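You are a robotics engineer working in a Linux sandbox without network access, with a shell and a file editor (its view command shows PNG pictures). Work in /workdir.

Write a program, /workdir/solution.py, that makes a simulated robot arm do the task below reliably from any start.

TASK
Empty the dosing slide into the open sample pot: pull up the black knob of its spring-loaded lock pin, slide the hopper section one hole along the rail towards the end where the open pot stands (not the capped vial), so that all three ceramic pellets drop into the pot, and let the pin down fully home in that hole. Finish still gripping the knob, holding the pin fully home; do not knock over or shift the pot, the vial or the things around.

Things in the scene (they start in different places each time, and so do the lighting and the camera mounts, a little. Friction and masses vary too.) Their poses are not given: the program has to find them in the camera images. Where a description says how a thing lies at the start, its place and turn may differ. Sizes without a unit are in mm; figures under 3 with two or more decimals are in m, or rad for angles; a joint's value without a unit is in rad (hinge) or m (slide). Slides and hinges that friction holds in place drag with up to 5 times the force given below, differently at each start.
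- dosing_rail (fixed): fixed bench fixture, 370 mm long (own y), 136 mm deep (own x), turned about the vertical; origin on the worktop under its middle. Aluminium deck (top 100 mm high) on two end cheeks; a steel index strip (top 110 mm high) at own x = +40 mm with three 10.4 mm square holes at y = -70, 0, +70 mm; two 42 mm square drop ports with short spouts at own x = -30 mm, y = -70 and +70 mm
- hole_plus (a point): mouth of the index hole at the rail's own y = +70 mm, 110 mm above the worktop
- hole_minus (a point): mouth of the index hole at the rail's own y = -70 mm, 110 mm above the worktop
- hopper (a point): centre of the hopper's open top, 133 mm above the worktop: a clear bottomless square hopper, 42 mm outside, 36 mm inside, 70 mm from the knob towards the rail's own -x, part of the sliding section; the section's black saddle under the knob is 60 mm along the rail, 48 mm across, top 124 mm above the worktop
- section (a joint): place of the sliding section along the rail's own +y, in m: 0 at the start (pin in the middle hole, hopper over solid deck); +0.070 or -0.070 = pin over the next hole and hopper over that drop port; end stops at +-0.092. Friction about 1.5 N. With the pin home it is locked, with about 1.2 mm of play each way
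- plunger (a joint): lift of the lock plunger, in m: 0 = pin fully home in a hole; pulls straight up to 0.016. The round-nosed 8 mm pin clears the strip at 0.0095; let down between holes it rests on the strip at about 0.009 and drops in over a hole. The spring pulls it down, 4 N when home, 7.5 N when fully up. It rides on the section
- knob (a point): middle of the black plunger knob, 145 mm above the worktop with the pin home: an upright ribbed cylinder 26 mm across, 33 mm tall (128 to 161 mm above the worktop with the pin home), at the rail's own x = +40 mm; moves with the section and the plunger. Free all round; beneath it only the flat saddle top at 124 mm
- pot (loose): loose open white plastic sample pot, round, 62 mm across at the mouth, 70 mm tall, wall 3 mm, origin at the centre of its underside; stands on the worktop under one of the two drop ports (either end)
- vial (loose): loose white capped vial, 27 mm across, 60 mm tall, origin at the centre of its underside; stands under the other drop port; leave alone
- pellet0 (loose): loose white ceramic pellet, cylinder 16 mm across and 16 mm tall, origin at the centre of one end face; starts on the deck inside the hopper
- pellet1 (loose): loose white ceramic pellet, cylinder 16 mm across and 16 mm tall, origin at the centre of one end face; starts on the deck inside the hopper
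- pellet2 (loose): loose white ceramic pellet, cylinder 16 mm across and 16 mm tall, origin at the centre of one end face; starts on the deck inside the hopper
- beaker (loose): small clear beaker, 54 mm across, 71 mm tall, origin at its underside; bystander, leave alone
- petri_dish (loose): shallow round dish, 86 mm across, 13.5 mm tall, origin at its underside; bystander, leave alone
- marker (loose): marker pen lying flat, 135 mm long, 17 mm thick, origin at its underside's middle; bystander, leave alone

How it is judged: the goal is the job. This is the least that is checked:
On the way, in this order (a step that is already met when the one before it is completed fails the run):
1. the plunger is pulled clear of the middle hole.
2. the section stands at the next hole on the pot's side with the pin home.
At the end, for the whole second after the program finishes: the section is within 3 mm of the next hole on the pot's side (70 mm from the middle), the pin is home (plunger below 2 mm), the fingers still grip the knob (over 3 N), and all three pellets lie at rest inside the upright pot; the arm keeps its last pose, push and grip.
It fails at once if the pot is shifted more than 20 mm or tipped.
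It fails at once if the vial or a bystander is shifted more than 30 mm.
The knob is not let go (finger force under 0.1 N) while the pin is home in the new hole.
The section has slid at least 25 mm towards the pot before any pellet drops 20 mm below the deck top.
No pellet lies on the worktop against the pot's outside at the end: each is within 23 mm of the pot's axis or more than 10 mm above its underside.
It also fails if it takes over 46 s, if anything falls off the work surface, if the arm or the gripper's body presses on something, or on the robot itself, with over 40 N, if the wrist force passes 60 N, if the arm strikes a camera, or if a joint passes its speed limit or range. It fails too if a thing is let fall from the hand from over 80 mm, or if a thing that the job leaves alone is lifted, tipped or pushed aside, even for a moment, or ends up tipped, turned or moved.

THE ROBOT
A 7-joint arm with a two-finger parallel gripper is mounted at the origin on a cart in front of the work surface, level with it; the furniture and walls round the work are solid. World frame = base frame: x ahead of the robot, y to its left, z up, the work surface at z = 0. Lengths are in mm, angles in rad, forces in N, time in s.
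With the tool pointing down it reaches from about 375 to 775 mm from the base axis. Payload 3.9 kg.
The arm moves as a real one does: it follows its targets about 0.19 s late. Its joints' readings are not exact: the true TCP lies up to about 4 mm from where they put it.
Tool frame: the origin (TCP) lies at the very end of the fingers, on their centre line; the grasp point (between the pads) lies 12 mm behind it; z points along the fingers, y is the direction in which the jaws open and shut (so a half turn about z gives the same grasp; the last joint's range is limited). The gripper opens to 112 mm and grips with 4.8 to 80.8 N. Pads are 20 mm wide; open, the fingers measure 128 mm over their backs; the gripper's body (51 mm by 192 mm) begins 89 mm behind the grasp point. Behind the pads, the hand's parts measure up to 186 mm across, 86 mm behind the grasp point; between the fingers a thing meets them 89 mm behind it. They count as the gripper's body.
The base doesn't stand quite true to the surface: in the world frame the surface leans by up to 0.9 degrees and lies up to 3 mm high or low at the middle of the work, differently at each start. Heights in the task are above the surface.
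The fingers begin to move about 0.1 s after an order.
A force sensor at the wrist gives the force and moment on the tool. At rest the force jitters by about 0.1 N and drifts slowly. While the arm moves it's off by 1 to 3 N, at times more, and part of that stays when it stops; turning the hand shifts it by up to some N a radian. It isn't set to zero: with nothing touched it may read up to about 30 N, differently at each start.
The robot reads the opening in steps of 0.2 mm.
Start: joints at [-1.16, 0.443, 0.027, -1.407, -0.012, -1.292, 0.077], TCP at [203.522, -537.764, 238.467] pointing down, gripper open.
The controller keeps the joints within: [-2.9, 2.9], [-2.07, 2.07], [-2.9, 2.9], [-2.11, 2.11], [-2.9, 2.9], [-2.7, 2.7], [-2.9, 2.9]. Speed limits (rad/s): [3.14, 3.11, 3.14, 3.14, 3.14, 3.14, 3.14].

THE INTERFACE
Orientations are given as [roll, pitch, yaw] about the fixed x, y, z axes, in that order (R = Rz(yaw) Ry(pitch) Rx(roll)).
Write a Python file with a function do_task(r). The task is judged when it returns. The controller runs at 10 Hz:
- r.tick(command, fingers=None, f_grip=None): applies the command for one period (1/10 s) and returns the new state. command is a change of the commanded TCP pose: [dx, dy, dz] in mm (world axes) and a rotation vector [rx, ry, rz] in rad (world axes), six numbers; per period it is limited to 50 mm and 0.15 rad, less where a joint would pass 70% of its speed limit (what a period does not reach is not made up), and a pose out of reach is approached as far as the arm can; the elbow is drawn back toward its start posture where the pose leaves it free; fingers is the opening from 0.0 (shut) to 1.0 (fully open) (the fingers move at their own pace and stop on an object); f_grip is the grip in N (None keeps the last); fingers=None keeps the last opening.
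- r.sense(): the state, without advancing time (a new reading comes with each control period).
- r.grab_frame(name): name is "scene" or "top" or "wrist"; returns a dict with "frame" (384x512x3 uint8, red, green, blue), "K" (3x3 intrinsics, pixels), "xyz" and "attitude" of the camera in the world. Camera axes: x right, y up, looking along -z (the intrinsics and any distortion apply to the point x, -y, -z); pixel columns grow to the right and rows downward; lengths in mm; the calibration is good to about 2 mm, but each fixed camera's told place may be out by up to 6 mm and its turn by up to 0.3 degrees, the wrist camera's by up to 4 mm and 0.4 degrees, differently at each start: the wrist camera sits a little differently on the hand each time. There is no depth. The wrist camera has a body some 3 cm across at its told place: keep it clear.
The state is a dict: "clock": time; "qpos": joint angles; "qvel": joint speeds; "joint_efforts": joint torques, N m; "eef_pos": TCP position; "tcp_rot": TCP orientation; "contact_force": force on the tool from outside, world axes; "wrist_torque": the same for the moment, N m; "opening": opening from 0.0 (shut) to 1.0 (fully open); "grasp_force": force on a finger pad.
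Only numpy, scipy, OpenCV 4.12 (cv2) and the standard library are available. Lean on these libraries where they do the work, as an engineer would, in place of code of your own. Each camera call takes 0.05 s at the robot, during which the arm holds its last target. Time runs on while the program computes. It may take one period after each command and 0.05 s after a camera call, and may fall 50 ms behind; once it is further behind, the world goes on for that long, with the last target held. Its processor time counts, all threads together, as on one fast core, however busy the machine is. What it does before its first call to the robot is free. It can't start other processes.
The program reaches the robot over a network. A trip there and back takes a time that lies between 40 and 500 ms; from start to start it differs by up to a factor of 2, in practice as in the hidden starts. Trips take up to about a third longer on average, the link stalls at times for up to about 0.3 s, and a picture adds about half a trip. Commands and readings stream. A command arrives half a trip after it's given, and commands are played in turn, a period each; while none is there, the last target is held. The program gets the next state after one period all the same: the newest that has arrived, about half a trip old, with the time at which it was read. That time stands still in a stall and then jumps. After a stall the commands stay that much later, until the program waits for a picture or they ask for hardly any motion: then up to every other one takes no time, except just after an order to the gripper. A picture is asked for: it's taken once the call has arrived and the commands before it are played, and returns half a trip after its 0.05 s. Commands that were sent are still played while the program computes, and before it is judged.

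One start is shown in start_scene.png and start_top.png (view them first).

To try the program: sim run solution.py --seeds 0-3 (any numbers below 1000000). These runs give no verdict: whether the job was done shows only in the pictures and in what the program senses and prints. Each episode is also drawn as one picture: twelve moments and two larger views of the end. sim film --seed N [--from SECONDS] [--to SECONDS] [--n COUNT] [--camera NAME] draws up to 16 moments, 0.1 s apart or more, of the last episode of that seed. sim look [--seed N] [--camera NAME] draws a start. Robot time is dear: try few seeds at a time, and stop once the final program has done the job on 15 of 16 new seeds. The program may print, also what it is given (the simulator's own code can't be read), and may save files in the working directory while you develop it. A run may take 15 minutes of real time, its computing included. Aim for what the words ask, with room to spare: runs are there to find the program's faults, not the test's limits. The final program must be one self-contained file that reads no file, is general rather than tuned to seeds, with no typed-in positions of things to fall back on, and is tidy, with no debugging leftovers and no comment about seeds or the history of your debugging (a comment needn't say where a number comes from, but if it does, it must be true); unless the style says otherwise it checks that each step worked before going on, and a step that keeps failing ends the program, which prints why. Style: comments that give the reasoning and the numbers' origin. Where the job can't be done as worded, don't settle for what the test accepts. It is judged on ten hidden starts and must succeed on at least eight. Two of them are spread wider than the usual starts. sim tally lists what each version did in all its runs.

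View /workdir/start_scene.png

View /workdir/start_top.png

```bash
cd /workdir; ls -la; sim --help; nproc; python3 -V
```

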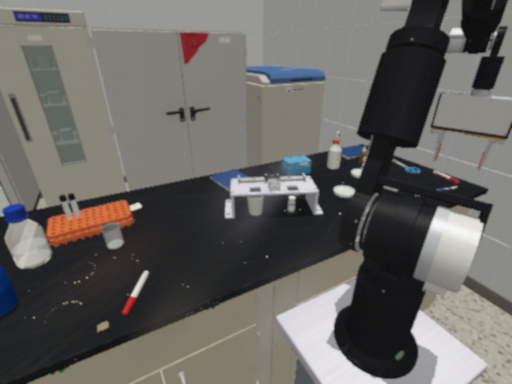

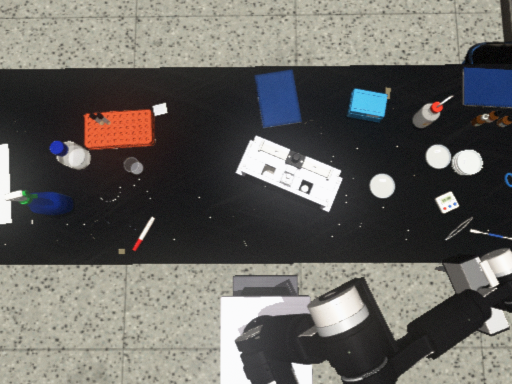

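```text
total 572
drwxr-xr-x  3 agent agent   4096 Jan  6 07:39 .
drwxr-xr-x 23 root  root    4096 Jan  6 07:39 ..
drwxr-xr-x  2 agent agent   4096 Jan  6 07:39 pics
-rw-r--r--  1 agent agent 232349 Jan  1  1970 start_scene.png
-rw-r--r--  1 agent agent 338812 Jan  1  1970 start_top.png
usage: sim [-h] {run,look,film,tally} ...

positional arguments:
  {run,look,film,tally}

options:
  -h, --help            show this help message and exit
4
Python 3.13.15
```

```bash
cd /workdir; sim run --help; sim look --help; sim film --help; sim tally; ls pics; for s in 0 1 2 3 4 5 6 7; do sim look --seed $s --camera top; done
```

```text
usage: sim run [-h] [--seeds SEEDS] [--film] program

positional arguments:
  program

options:
  -h, --help     show this help message and exit
  --seeds SEEDS
  --film
usage: sim look [-h] [--seed SEED] [--camera CAMERA]

options:
  -h, --help       show this help message and exit
  --seed SEED
  --camera CAMERA
usage: sim film [-h] [--seed SEED] [--from START] [--to STOP] [--n N]
                [--camera CAMERA]

options:
  -h, --help       show this help message and exit
  --seed SEED
  --from START
  --to STOP
  --n N
  --camera CAMERA
no runs yet
picture: /workdir/pics/look_1.png
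picture: /workdir/pics/look_2.png
picture: /workdir/pics/look_3.png
picture: /workdir/pics/look_4.png
picture: /workdir/pics/look_5.png
picture: /workdir/pics/look_6.png
picture: /workdir/pics/look_7.png
picture: /workdir/pics/look_8.png
```

```bash
cd /workdir; python3 -c "
import cv2,numpy as np
I=[cv2.imread(f'pics/look_{i}.png') for i in range(1,9)]
print(I[0].shape)
cv2.imwrite('m.png',np.vstack([np.hstack(I[0:3]),np.hstack(I[3:6]),np.hstack(I[6:8]+[cv2.resize(cv2.imread('start_top.png'),I[0].shape[1::-1])])]))
a=cv2.imread('start_top.png')[120:230,220:360]
b=cv2.imread('start_scene.png')[145:255,205:345]
cv2.imwrite('z.png',cv2.resize(np.hstack([a,b]),None,fx=6,fy=6,interpolation=cv2.INTER_CUBIC))
"
```

View /workdir/m.png

View /workdir/z.png

```text
(384, 512, 3)
```

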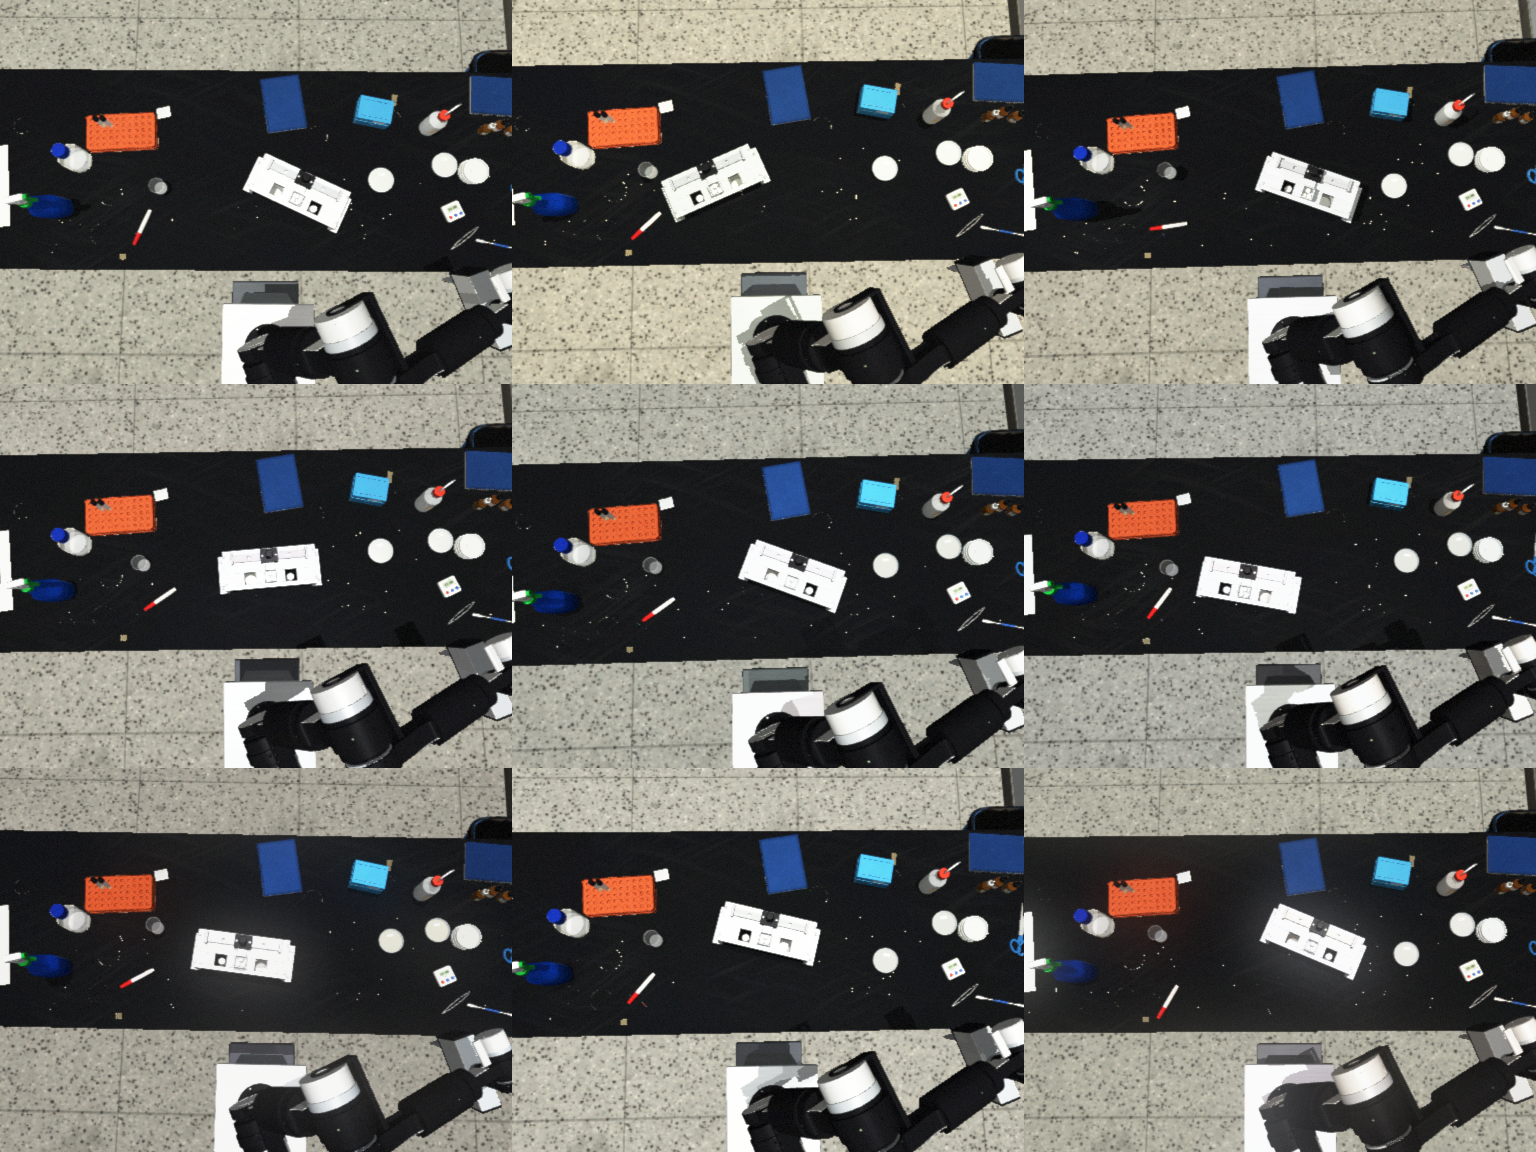

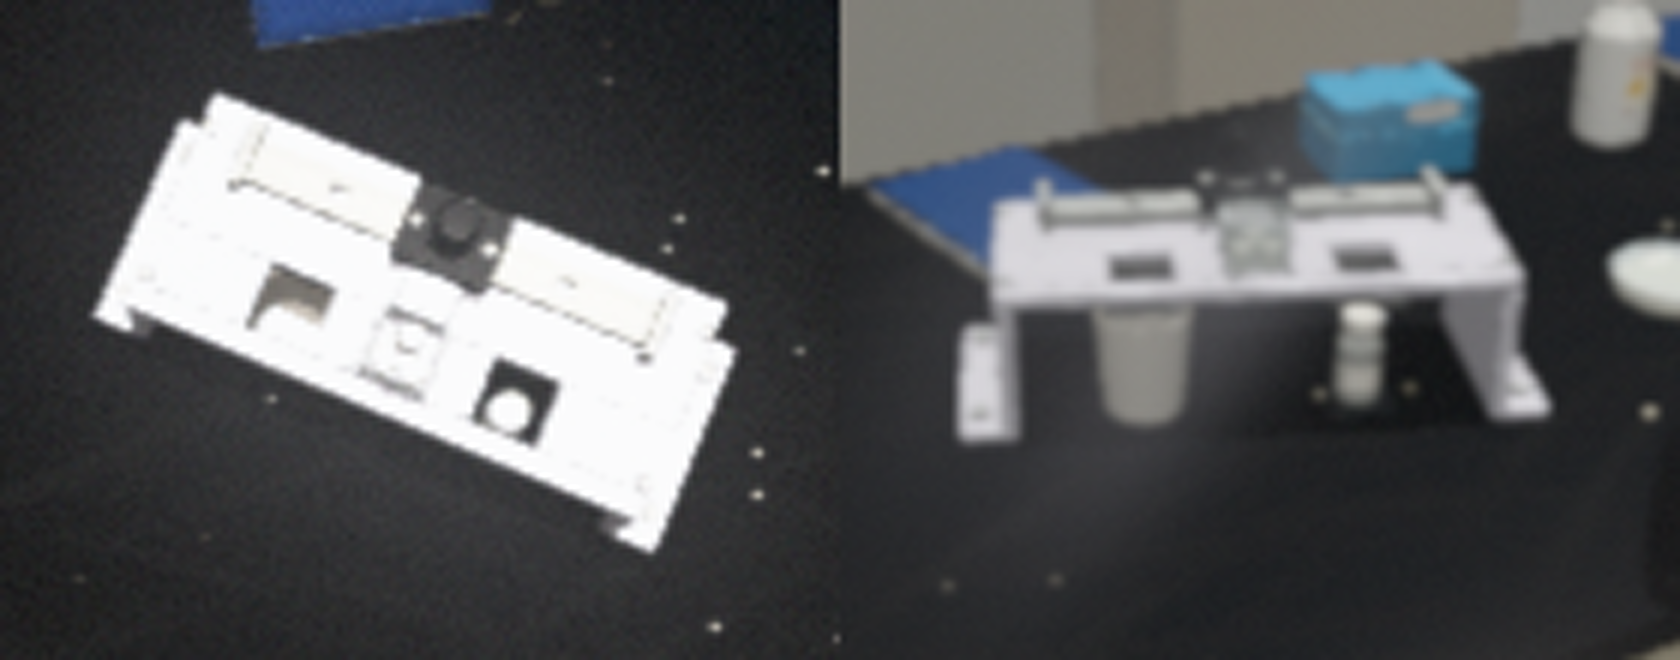

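```bash
cd /workdir; mkdir -p d; cat > probe.py <<'E'
import numpy as np, pickle, time
def do_task(r):
    s=r.sense(); print(s)
    out={}
    for n in ("top","scene","wrist"):
        f=r.grab_frame(n); out[n]=f; print(n,{k:v for k,v in f.items() if k!='frame'}, r.sense()['clock'])
    pickle.dump((s,out),open('d/p0.pkl','wb'))
E
sim run probe.py --seeds 0; ls d pics; sim look --seed 0 --camera wrist
```

```text
seed 0: ran (1.68 s)
  peaks (forces smoothed over 0.04 s; joint_speed as a share of its limit): {'wrist_N': 0.03, 'joint_speed': 0.0}
  printed:
    {'clock': 0.0, 'qpos': array([-1.16011446,  0.4435111 ,  0.02752153, -1.40802043, -0.01209914,
           -1.29165205,  0.07703589]), 'qvel': array([-3.20609924e-03, -1.32603066e-03, -2.86730931e-03, -8.16705880e-05,
            1.44404205e-03,  5.07890002e-03,  2.96623662e-04]), 'joint_efforts': array([-1.56273904e-01, -3.26056772e+01, -1.50863527e+00,  1.30339554e+01,
           -7.29548878e-01,  1.25366337e-02,  1.89630844e-02]), 'eef_pos': array([ 203.45565982, -537.39733984,  237.83878575]), 'tcp_rot': array([-3.14152017e+00,  1.43387288e-03, -1.20893975e+00]), 'contact_force': array([  3.54924682,   6.67104997, -11.16440129]), 'wrist_torque': array([ 0.21720829, -0.01574084,  0.05786762]), 'grasp_force': 0.0, 'opening': 1.0000089206066012}
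    top {'K': array([[402.94047257,   0.        , 260.25425775],
           [  0.        , 402.94047257, 191.46737118],
           [  0.        ,   0.        ,   1.        ]]), 'xyz': array([ 343.86270722,   20.49476061, 1456.04189386]), 'attitude': array([ 0.14177014,  0.00629606, -1.56816482])} 0.1
    scene {'K': array([[277.24750055,   0.        , 258.99422961],
           [  0.        , 277.24750055, 188.68752741],
           [  0.        ,   0.        ,   1.        ]]), 'xyz': array([-208.53297455,  374.82938306,  557.31528297]), 'attitude': array([ 1.06211637,  0.03266446, -2.0771643 ])} 0.225
    wrist {'K': array([[395.41271387,   0.        , 254.53547438],
           [  0.        , 395.41271387, 187.82184178],
           [  0.        ,   0.        ,   1.        ]]), 'xyz': array([ 228.88196175, -603.75565787,  429.42365772]), 'attitude': array([-2.35170611e-01,  7.31807095e-04, -2.77940242e+00])} 0.3583
1 run
d:
p0.pkl

pics:
look_1.png
look_2.png
look_3.png
look_4.png
look_5.png
look_6.png
look_7.png
look_8.png
picture: /workdir/pics/look_9.png
```

View /workdir/pics/look_9.png

```bash
cd /workdir; python3 -c "
import pickle,numpy as np,cv2
from scipy.spatial.transform import Rotation as R
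np.set_printoptions(precision=3,suppress=True)
s,o=pickle.load(open('d/p0.pkl','rb'))
T=R.from_euler('xyz',s['tcp_rot']);w=o['wrist']
print(T.as_matrix());print(T.inv().apply(w['xyz']-s['eef_pos']));print((T.inv()*R.from_euler('xyz',w['attitude'])).as_matrix())
f=o['top'];C=R.from_euler('xyz',f['attitude']).as_matrix()
def rect(f,z):
    C=R.from_euler('xyz',f['attitude']).as_matrix()
    X,Y=np.meshgrid(np.arange(850,350,-.5),np.arange(200,-400,-.5),indexing='ij')
    P=(np.stack([X,Y,X*0+z],-1)-f['xyz'])@C*[1,-1,-1]@f['K'].T
    return cv2.remap(f['frame'],(P[...,0]/P[...,2]).astype('f4'),(P[...,1]/P[...,2]).astype('f4'),cv2.INTER_CUBIC)
cv2.imwrite('z.png',rect(f,100)[...,::-1])
"
```

View /workdir/z.png

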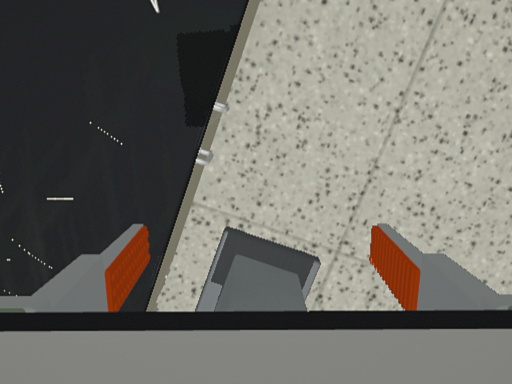

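```text
[[ 0.354 -0.935 -0.   ]
 [-0.935 -0.354  0.001]
 [-0.001 -0.    -1.   ]]
[  70.787   -0.302 -191.687]
[[ 0.     0.973  0.232]
 [ 1.    -0.     0.001]
 [ 0.001  0.232 -0.973]]
```

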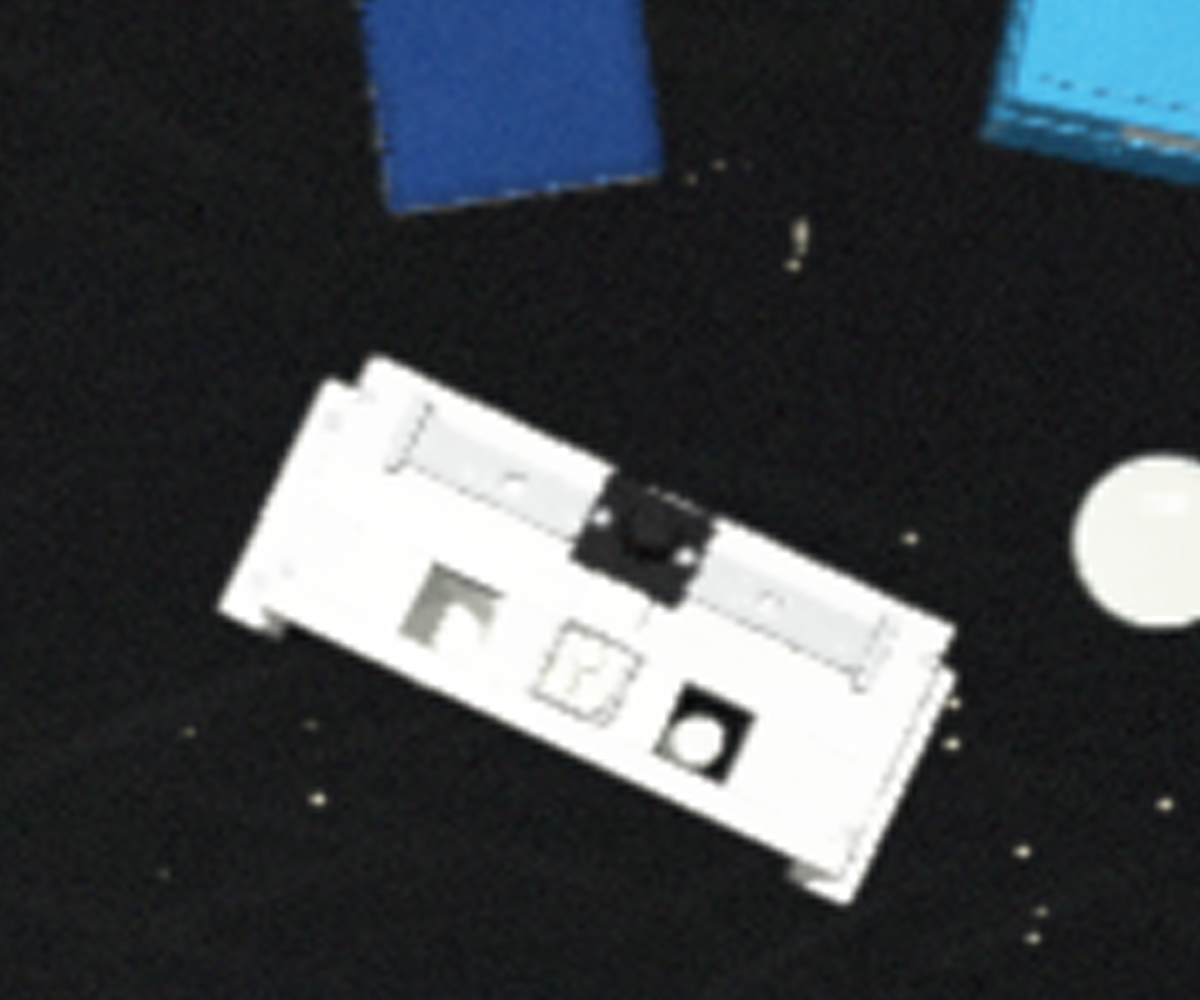

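```bash
cd /workdir; cat > lib0.py <<'E'
import numpy as np, cv2, pickle
from scipy.spatial.transform import Rotation as R
def project(f,P):
    C=R.from_euler('xyz',f['attitude']).as_matrix()
    p=((np.asarray(P,float)-f['xyz'])@C*[1,-1,-1])@f['K'].T
    return p[...,:2]/p[...,2:]
def sample(img,uv):
    return cv2.remap(img,uv.astype('f4'),None,cv2.INTER_LINEAR)
def coarse(f):
    st=4.
    xs=np.arange(150,1000,st);ys=np.arange(-700,700,st)
    X,Y=np.meshgrid(xs,ys,indexing='ij')
    g=sample(f['frame'].min(2),project(f,np.stack([X,Y,X*0+100],-1))).astype('f4')
    u=np.arange(-50,51)*st;U,V=np.meshgrid(u,u,indexing='ij')
    best=(-1,)
    for a in np.radians(np.arange(-180,180,4)):
        x=U*np.cos(a)+V*np.sin(a);y=-U*np.sin(a)+V*np.cos(a)
        t=((abs(x)<68)&(abs(y)<165))&~((abs(x-40)<24)&(abs(y)<30))
        m=cv2.matchTemplate(g,t.astype('f4'),cv2.TM_CCOEFF_NORMED)
        _,v,_,l=cv2.minMaxLoc(m)
        if v>best[0]: best=(v,xs[l[1]+50],ys[l[0]+50],a)
    return best
E
cat > probe.py <<'E'
import sys
exec(open('/workdir/lib0.py').read())
import time,os
def do_task(r):
    log=[];fr=[]
    top=r.grab_frame('top');sc=r.grab_frame('scene')
    t=time.process_time();v,x,y,a=coarse(top);print(v,x,y,a,time.process_time()-t)
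    s=r.sense();cur=[np.r_[s['eef_pos'],s['tcp_rot'][2]]]
    def tick(d,**k):
        s=r.tick([*d[:3],0,0,d[3]],**k);cur[0]=cur[0]+d;log.append((cur[0],s));return s
    def move(g,n,w=6,**k):
        p=cur[0].copy()
        for i in range(1,n+1):
            u=i/n;u=u*u*(3-2*u);tick(p+(np.array(g)-p)*u-cur[0],**k)
        for i in range(w): s=tick(np.zeros(4),**k)
    def shot():
        f=r.grab_frame('wrist');s=r.sense();fr.append((f,s));T=R.from_euler('xyz',s['tcp_rot'])
        print(round(s['clock'],2),(s['eef_pos']-cur[0][:3]).round(2),s['tcp_rot'].round(3),T.inv().apply(f['xyz']-s['eef_pos']).round(2),s['qpos'].round(2),s['contact_force'].round(1))
    k=np.array([x,y])+40*np.array([np.cos(a),np.sin(a)])
    ex=np.array([np.cos(a),np.sin(a)])
    move([*(k-60*ex),290,a],30);shot()
    move([*k,190,a],12,fingers=.45);shot()
    move([*k,190,a+np.pi/2],18);shot()
    move([*k,190,a-np.pi/2],34);shot()
    move([*k,250,a-np.pi/2],8,fingers=.23);shot()
    pickle.dump((top,sc,(x,y,a),fr,log),open(f'd/p1_{int(x)}_{int(y)}.pkl','wb'))
E
sim run probe.py --seeds 0-1; ls d
```

```text
seed 0: ran (15.49 s, 0.07 s of it while the program computed)
  peaks (forces smoothed over 0.04 s; joint_speed as a share of its limit): {'wrist_N': 0.8, 'joint_speed': 0.41}
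  printed:
    0.9236526489257812 542.0 -104.0 -0.4188790204786391 0.11558620400000003
    4.03 [ 0.07 -0.7   0.7 ] [ 3.141 -0.    -0.419] [  70.8    -0.24 -191.73] [-0.27  0.3   0.22 -1.48 -0.06 -1.37  0.37] [  1.2   6.5 -11.2]
    5.97 [ 0.1  -0.7   0.84] [ 3.141e+00 -1.000e-03 -4.180e-01] [  70.79   -0.26 -191.82] [-0.22  0.49  0.12 -1.45 -0.06 -1.2   0.33] [  1.6   6.2 -11.1]
    8.5 [-1.15 -0.37  0.  ] [-3.140e+00  1.000e-03  1.152e+00] [  70.63   -0.41 -190.94] [-0.32  0.47  0.26 -1.49 -0.13 -1.2  -1.19] [  1.    2.9 -11.2]
    12.63 [-0.18 -0.29  0.55] [ 3.14 -0.   -1.99] [  70.64   -0.51 -191.5 ] [ 0.01  0.57 -0.24 -1.37  0.14 -1.22  1.75] [  5.    5.9 -11. ]
    14.17 [ 1.77 -0.57  2.19] [-3.138e+00  1.000e-03 -1.989e+00] [ 7.0810e+01 -1.5000e-01 -1.9133e+02] [-0.07  0.5  -0.12 -1.3   0.06 -1.34  1.81] [  5.1   6.  -10.9]
seed 1: ran (15.95 s, 0.07 s of it while the program computed)
  peaks (forces smoothed over 0.04 s; joint_speed as a share of its limit): {'wrist_N': 0.94, 'joint_speed': 0.41}
  printed:
    0.9131585359573364 546.0 216.0 0.4188790204786391 0.115688825
    4.22 [ 0.2  -0.73  0.72] [ 3.141 -0.     0.419] [  70.76   -0.23 -191.81] [ 0.16  0.35  0.4  -1.41 -0.14 -1.41  0.14] [ 1.2 -3.8 -3. ]
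    6.22 [ 0.2  -0.47  0.77] [ 3.141 -0.     0.419] [  70.77   -0.23 -191.84] [ 0.3   0.55  0.23 -1.36 -0.13 -1.25  0.11] [ 1.  -3.7 -2.8]
    8.8 [-0.03 -0.46  0.53] [3.141 0.    1.99 ] [  70.72   -0.33 -191.02] [ 0.24  0.54  0.32 -1.38 -0.17 -1.25 -1.42] [-1.2 -3.5 -3. ]
    13.0 [-0.06 -0.39  0.44] [ 3.141  0.    -1.152] [  70.68   -0.38 -191.39] [ 0.55  0.63 -0.19 -1.26  0.12 -1.26  1.51] [ 1.2 -6.5 -2.7]
    14.61 [1.51 0.37 2.14] [-3.138  0.    -1.152] [ 7.0790e+01 -1.8000e-01 -1.9135e+02] [ 0.48  0.57 -0.08 -1.18  0.04 -1.39  1.56] [ 1.2 -6.  -2.8]
seed 0 drawn, picture: /workdir/pics/film_3_0.png
seed 1 drawn, picture: /workdir/pics/film_3_1.png
2 run
p0.pkl
p1_542_-104.pkl
p1_546_216.pkl
```

```bash
cd /workdir; python3 -c "
import pickle,numpy as np,cv2,glob
rows=[]
for n in sorted(glob.glob('d/p1*')):
    top,sc,c,fr,log=pickle.load(open(n,'rb'))
    I=[f['frame'] for f,s in fr]+[sc['frame']]
    rows+=[np.hstack(I[:3]),np.hstack(I[3:])]
    for g,s in log[66:100:2]: print(round(s['clock'],2),(s['eef_pos']-g[:3]).round(1),s['contact_force'].round(1))
cv2.imwrite('m.png',np.vstack(rows)[...,::-1])
"
```

View /workdir/m.png

```text
7.27 [ 2.4  2.4 -2.9] [ -0.1   4.8 -11.3]
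7.47 [ 2.5  2.4 -2.9] [  0.2   4.1 -11.3]
7.67 [ 2.6  2.4 -2.9] [  0.2   3.3 -11.9]
7.87 [ 2.6  2.4 -2.9] [  1.    2.8 -10.8]
8.07 [ 1.6 -0.2 -2.2] [  0.8   3.2 -11.2]
8.27 [-0.4 -1.2 -0.7] [  0.8   2.8 -11.1]
8.6 [-0.5 -0.4  0.9] [  0.9   2.6 -11.3]
8.8 [ 0.1 -0.3  2. ] [  1.1   2.8 -11.5]
9.0 [ 0.4 -0.6  3.7] [  0.5   2.4 -10.8]
9.2 [ 0.3 -0.5  3.4] [  0.8   2.5 -11.5]
9.4 [ 0.3 -0.5  3.4] [ -0.3   3.2 -10.8]
9.6 [ 0.5 -0.4  3.4] [  1.3   3.3 -10.2]
9.8 [ 0.8 -0.4  3.4] [  0.4   4.7 -11. ]
10.0 [ 1.3 -0.5  3.4] [  0.4   5.9 -11.9]
10.2 [ 2.  -0.6  3.4] [  0.4   6.3 -12. ]
10.4 [ 2.2 -0.6  3.4] [  0.9   6.8 -11. ]
10.6 [ 2.2 -0.6  3.4] [  2.5   6.1 -11.1]
7.52 [ 0.8  3.7 -3.4] [-0.4 -3.3 -2.4]
7.72 [ 1.1  3.9 -3.3] [-0.3 -3.4 -2.2]
7.92 [ 1.3  4.  -3.3] [-1.6 -3.9 -2.4]
8.12 [ 1.3  4.1 -3.3] [-1.  -3.4 -2.6]
8.32 [ 1.9  1.1 -3.3] [-1.1 -4.  -2.8]
8.52 [ 0.2 -0.8 -1.8] [-1.5 -3.5 -2.6]
8.91 [ 0.1 -0.4  1.1] [-1.4 -3.7 -2.9]
9.1 [ 0.1 -0.1  1.7] [-1.2 -3.7 -3. ]
9.31 [ 0.3 -0.4  3.4] [-0.9 -3.2 -3.2]
9.5 [ 0.2 -0.4  3.9] [-1.  -3.5 -3.2]
9.71 [ 0.1 -0.4  3.9] [-0.5 -3.  -2.4]
9.9 [ 0.  -0.4  3.8] [-0.7 -3.4 -3.1]
10.11 [ 0.2 -0.3  3.9] [ 0.1 -3.2 -2.3]
10.3 [ 0.5 -0.1  3.9] [ 1.7 -4.  -2.9]
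10.51 [ 0.5 -0.   3.9] [ 1.6 -4.2 -3.3]
10.7 [ 0.5 -0.   3.9] [ 1.  -3.9 -2.4]
10.91 [0.5 0.  3.9] [ 1.7 -3.6 -2.4]
```

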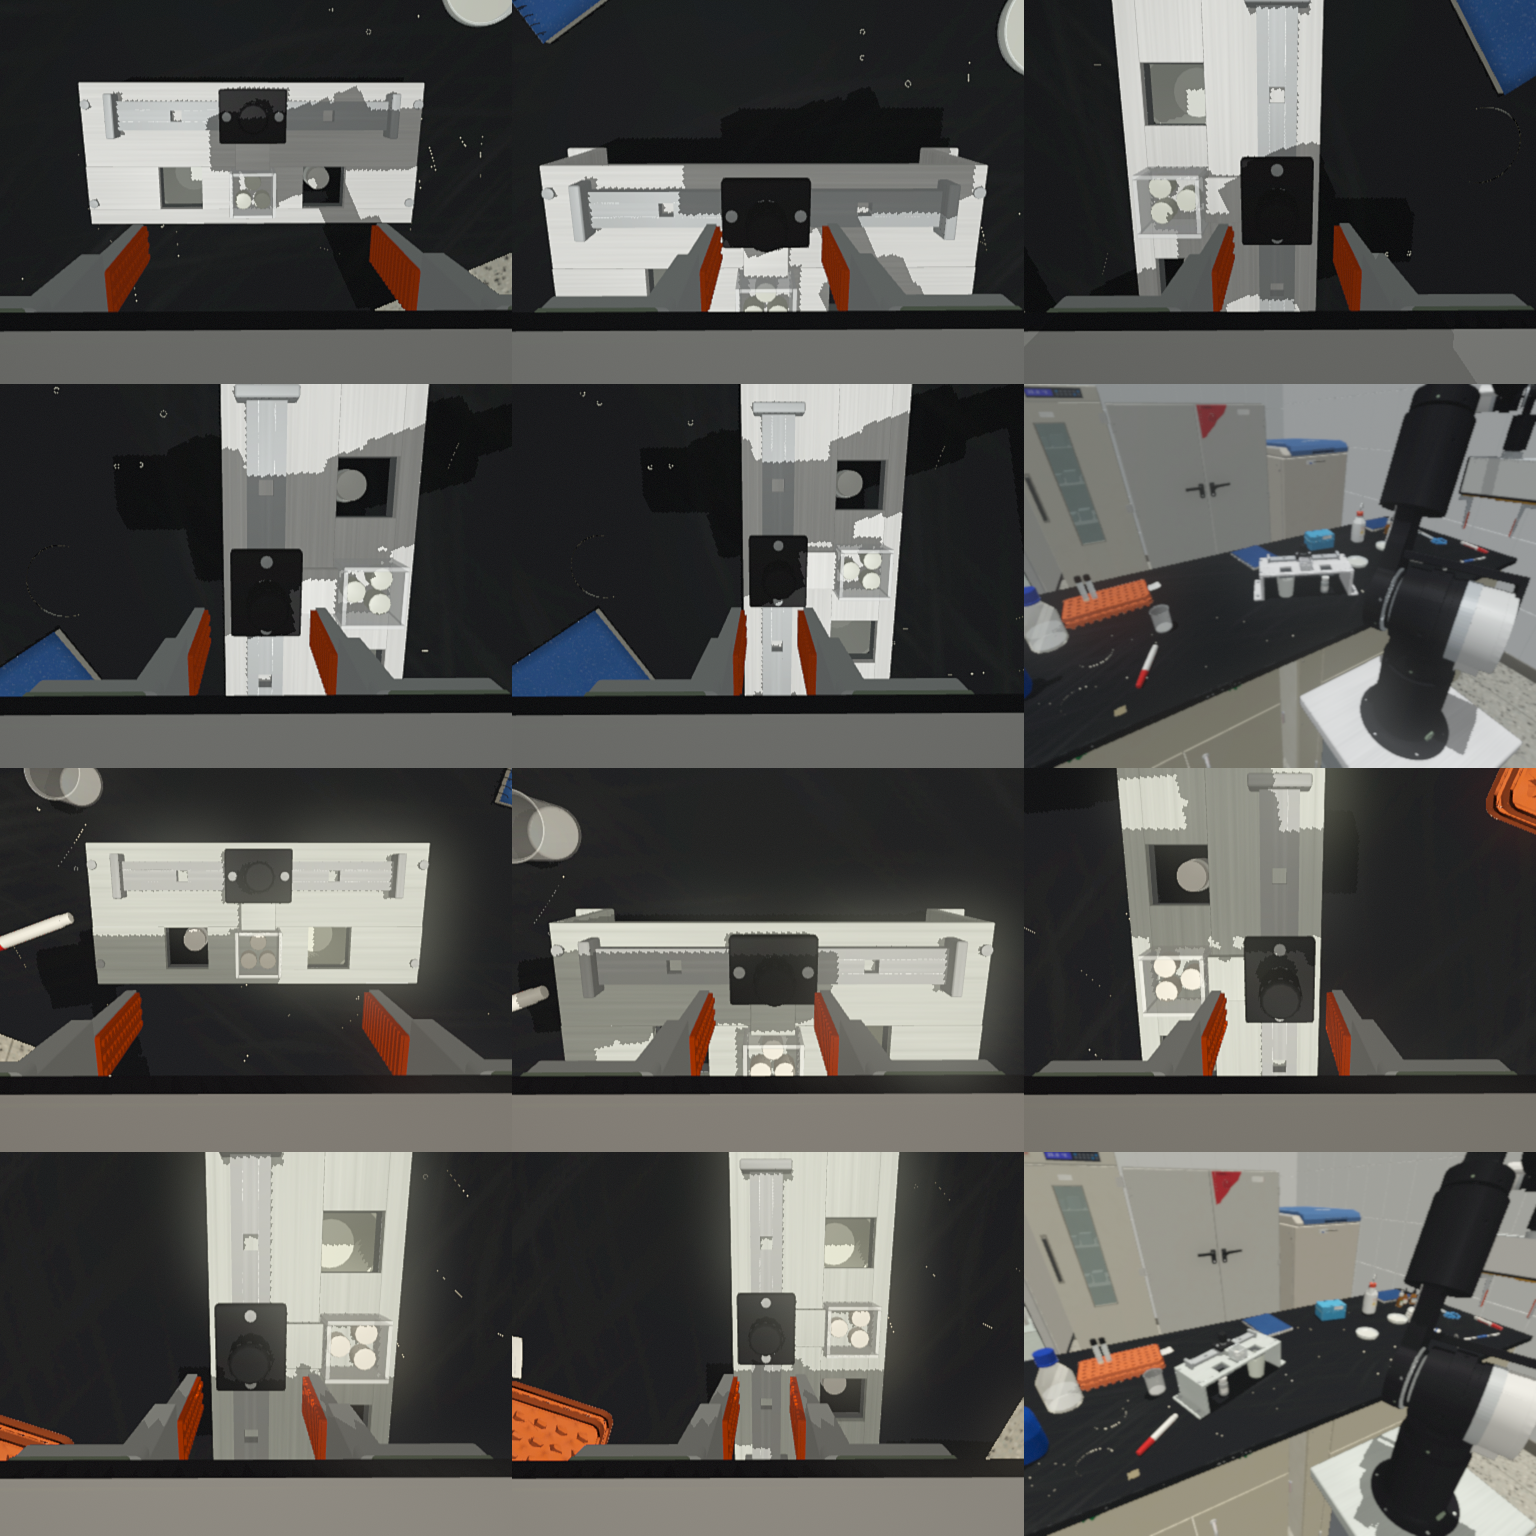

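```bash
cd /workdir; cat > t1.py <<'E'
exec(open('lib0.py').read())
import glob
np.set_printoptions(precision=2,suppress=True)
def deck(f,pos,rot,L=160):
    C=np.array([[68,L,100],[68,-L,100],[-68,-L,100],[-68,L,100.]])
    g=f['frame'].min(2).astype('f4')
    uv=project(f,rot.apply(C)+pos)
    for reach in (30,4):
        lines=[]
        for a,b in zip(uv,np.roll(uv,-1,0)):
            n=np.array([a[1]-b[1],b[0]-a[0]]);n/=np.linalg.norm(n)
            if n@(a-uv.mean(0))<0:n=-n
            base=np.linspace(a,b,70)[8:-8];o=np.arange(-reach,reach+.1,.5)
            p=sample(g,base[:,None]+o[:,None]*n)
            q=np.log(p+20) if reach>10 else p
            d=q[:,:-2]-q[:,2:]
            if reach>10: e=o[1:-1][d.argmax(1)]
            else:
                w=np.clip(d-.3*d.max(1,keepdims=True),1e-6,None);e=w@o[1:-1]/w.sum(1)
            vx,vy,x0,y0=cv2.fitLine((base+e[:,None]*n).astype('f4'),cv2.DIST_WELSCH,0.7,.01,.01).ravel()
            lines.append(np.cross([x0,y0,1],[x0+vx,y0+vy,1]))
        h=np.cross(np.roll(lines,1,0),lines);uv=h[:,:2]/h[:,2:]
    ok,rv,tv=cv2.solvePnP(C,uv,f['K'],None,flags=cv2.SOLVEPNP_SQPNP)
    rv,tv=cv2.solvePnPRefineLM(C,uv,f['K'],None,rv,tv)
    cam=R.from_euler('xyz',f['attitude'])*R.from_euler('x',np.pi)
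    pos=f['xyz']+cam.apply(tv.ravel());rot=cam*R.from_rotvec(rv.ravel())
    return pos,rot,np.abs(project(f,rot.apply(C)+pos)-uv).max()
crops=[]
for n in sorted(glob.glob('d/p1*')):
    top,sc,c,fr,log=pickle.load(open(n,'rb'))
    f,s=fr[0]
    for L in (159,160,161):
        pos,rot,e=deck(f,np.array([c[0],c[1],0]),R.from_euler('z',c[2]),L)
        print(c,L,pos,rot.as_euler('xyz',degrees=True),e)
    pos,rot,e=deck(f,np.array([c[0],c[1],0]),R.from_euler('z',c[2]))
    im=cv2.resize(f['frame'],None,fx=4,fy=4,interpolation=cv2.INTER_NEAREST)
    pts=[[40+a,b,124] for a in(-24,24) for b in (-30,30)]+[[-30+a,b+d,100] for a in(-21,21) for b in (-21,21) for d in(-70,70)]+[[40,d,110] for d in (-70,70)]+[[40,0,161]]
    for p in project(f,rot.apply(pts)+pos): cv2.circle(im,tuple(int(v) for v in p*4+1.5),3,(255,0,0),-1)
    T=R.from_euler('xyz',s['tcp_rot'])
    for p in project(f,T.apply([[x,y,0] for x in(-10,0,10) for y in (-56,56)])+s['eef_pos']): cv2.circle(im,tuple(int(v) for v in p*4+1.5),3,(0,255,0),-1)
    crops.append(im[280:1280,280:1780])
cv2.imwrite('m.png',np.vstack(crops)[...,::-1])
E
python3 t1.py
```

View /workdir/m.png

```text
(np.float64(542.0), np.float64(-104.0), np.float64(-0.4188790204786391)) 159 [536.41 -97.62   7.43] [  1.13   1.03 -24.02] 0.4268481496981025
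(np.float64(542.0), np.float64(-104.0), np.float64(-0.4188790204786391)) 160 [535.92 -97.37   5.44] [  1.18   1.21 -24.03] 0.0861707200126034
(np.float64(542.0), np.float64(-104.0), np.float64(-0.4188790204786391)) 161 [535.48 -97.16   3.48] [  1.18   1.36 -24.03] 0.34126283591348283
(np.float64(546.0), np.float64(216.0), np.float64(0.4188790204786391)) 159 [545.73 212.49   4.3 ] [ 0.03  1.3  24.  ] 0.49205967471934287
(np.float64(546.0), np.float64(216.0), np.float64(0.4188790204786391)) 160 [545.22 212.24   2.25] [ 0.04  1.51 24.  ] 0.1725723161082442
(np.float64(546.0), np.float64(216.0), np.float64(0.4188790204786391)) 161 [544.89 212.07   0.25] [ 0.02  1.6  24.  ] 0.2791171718043586
```

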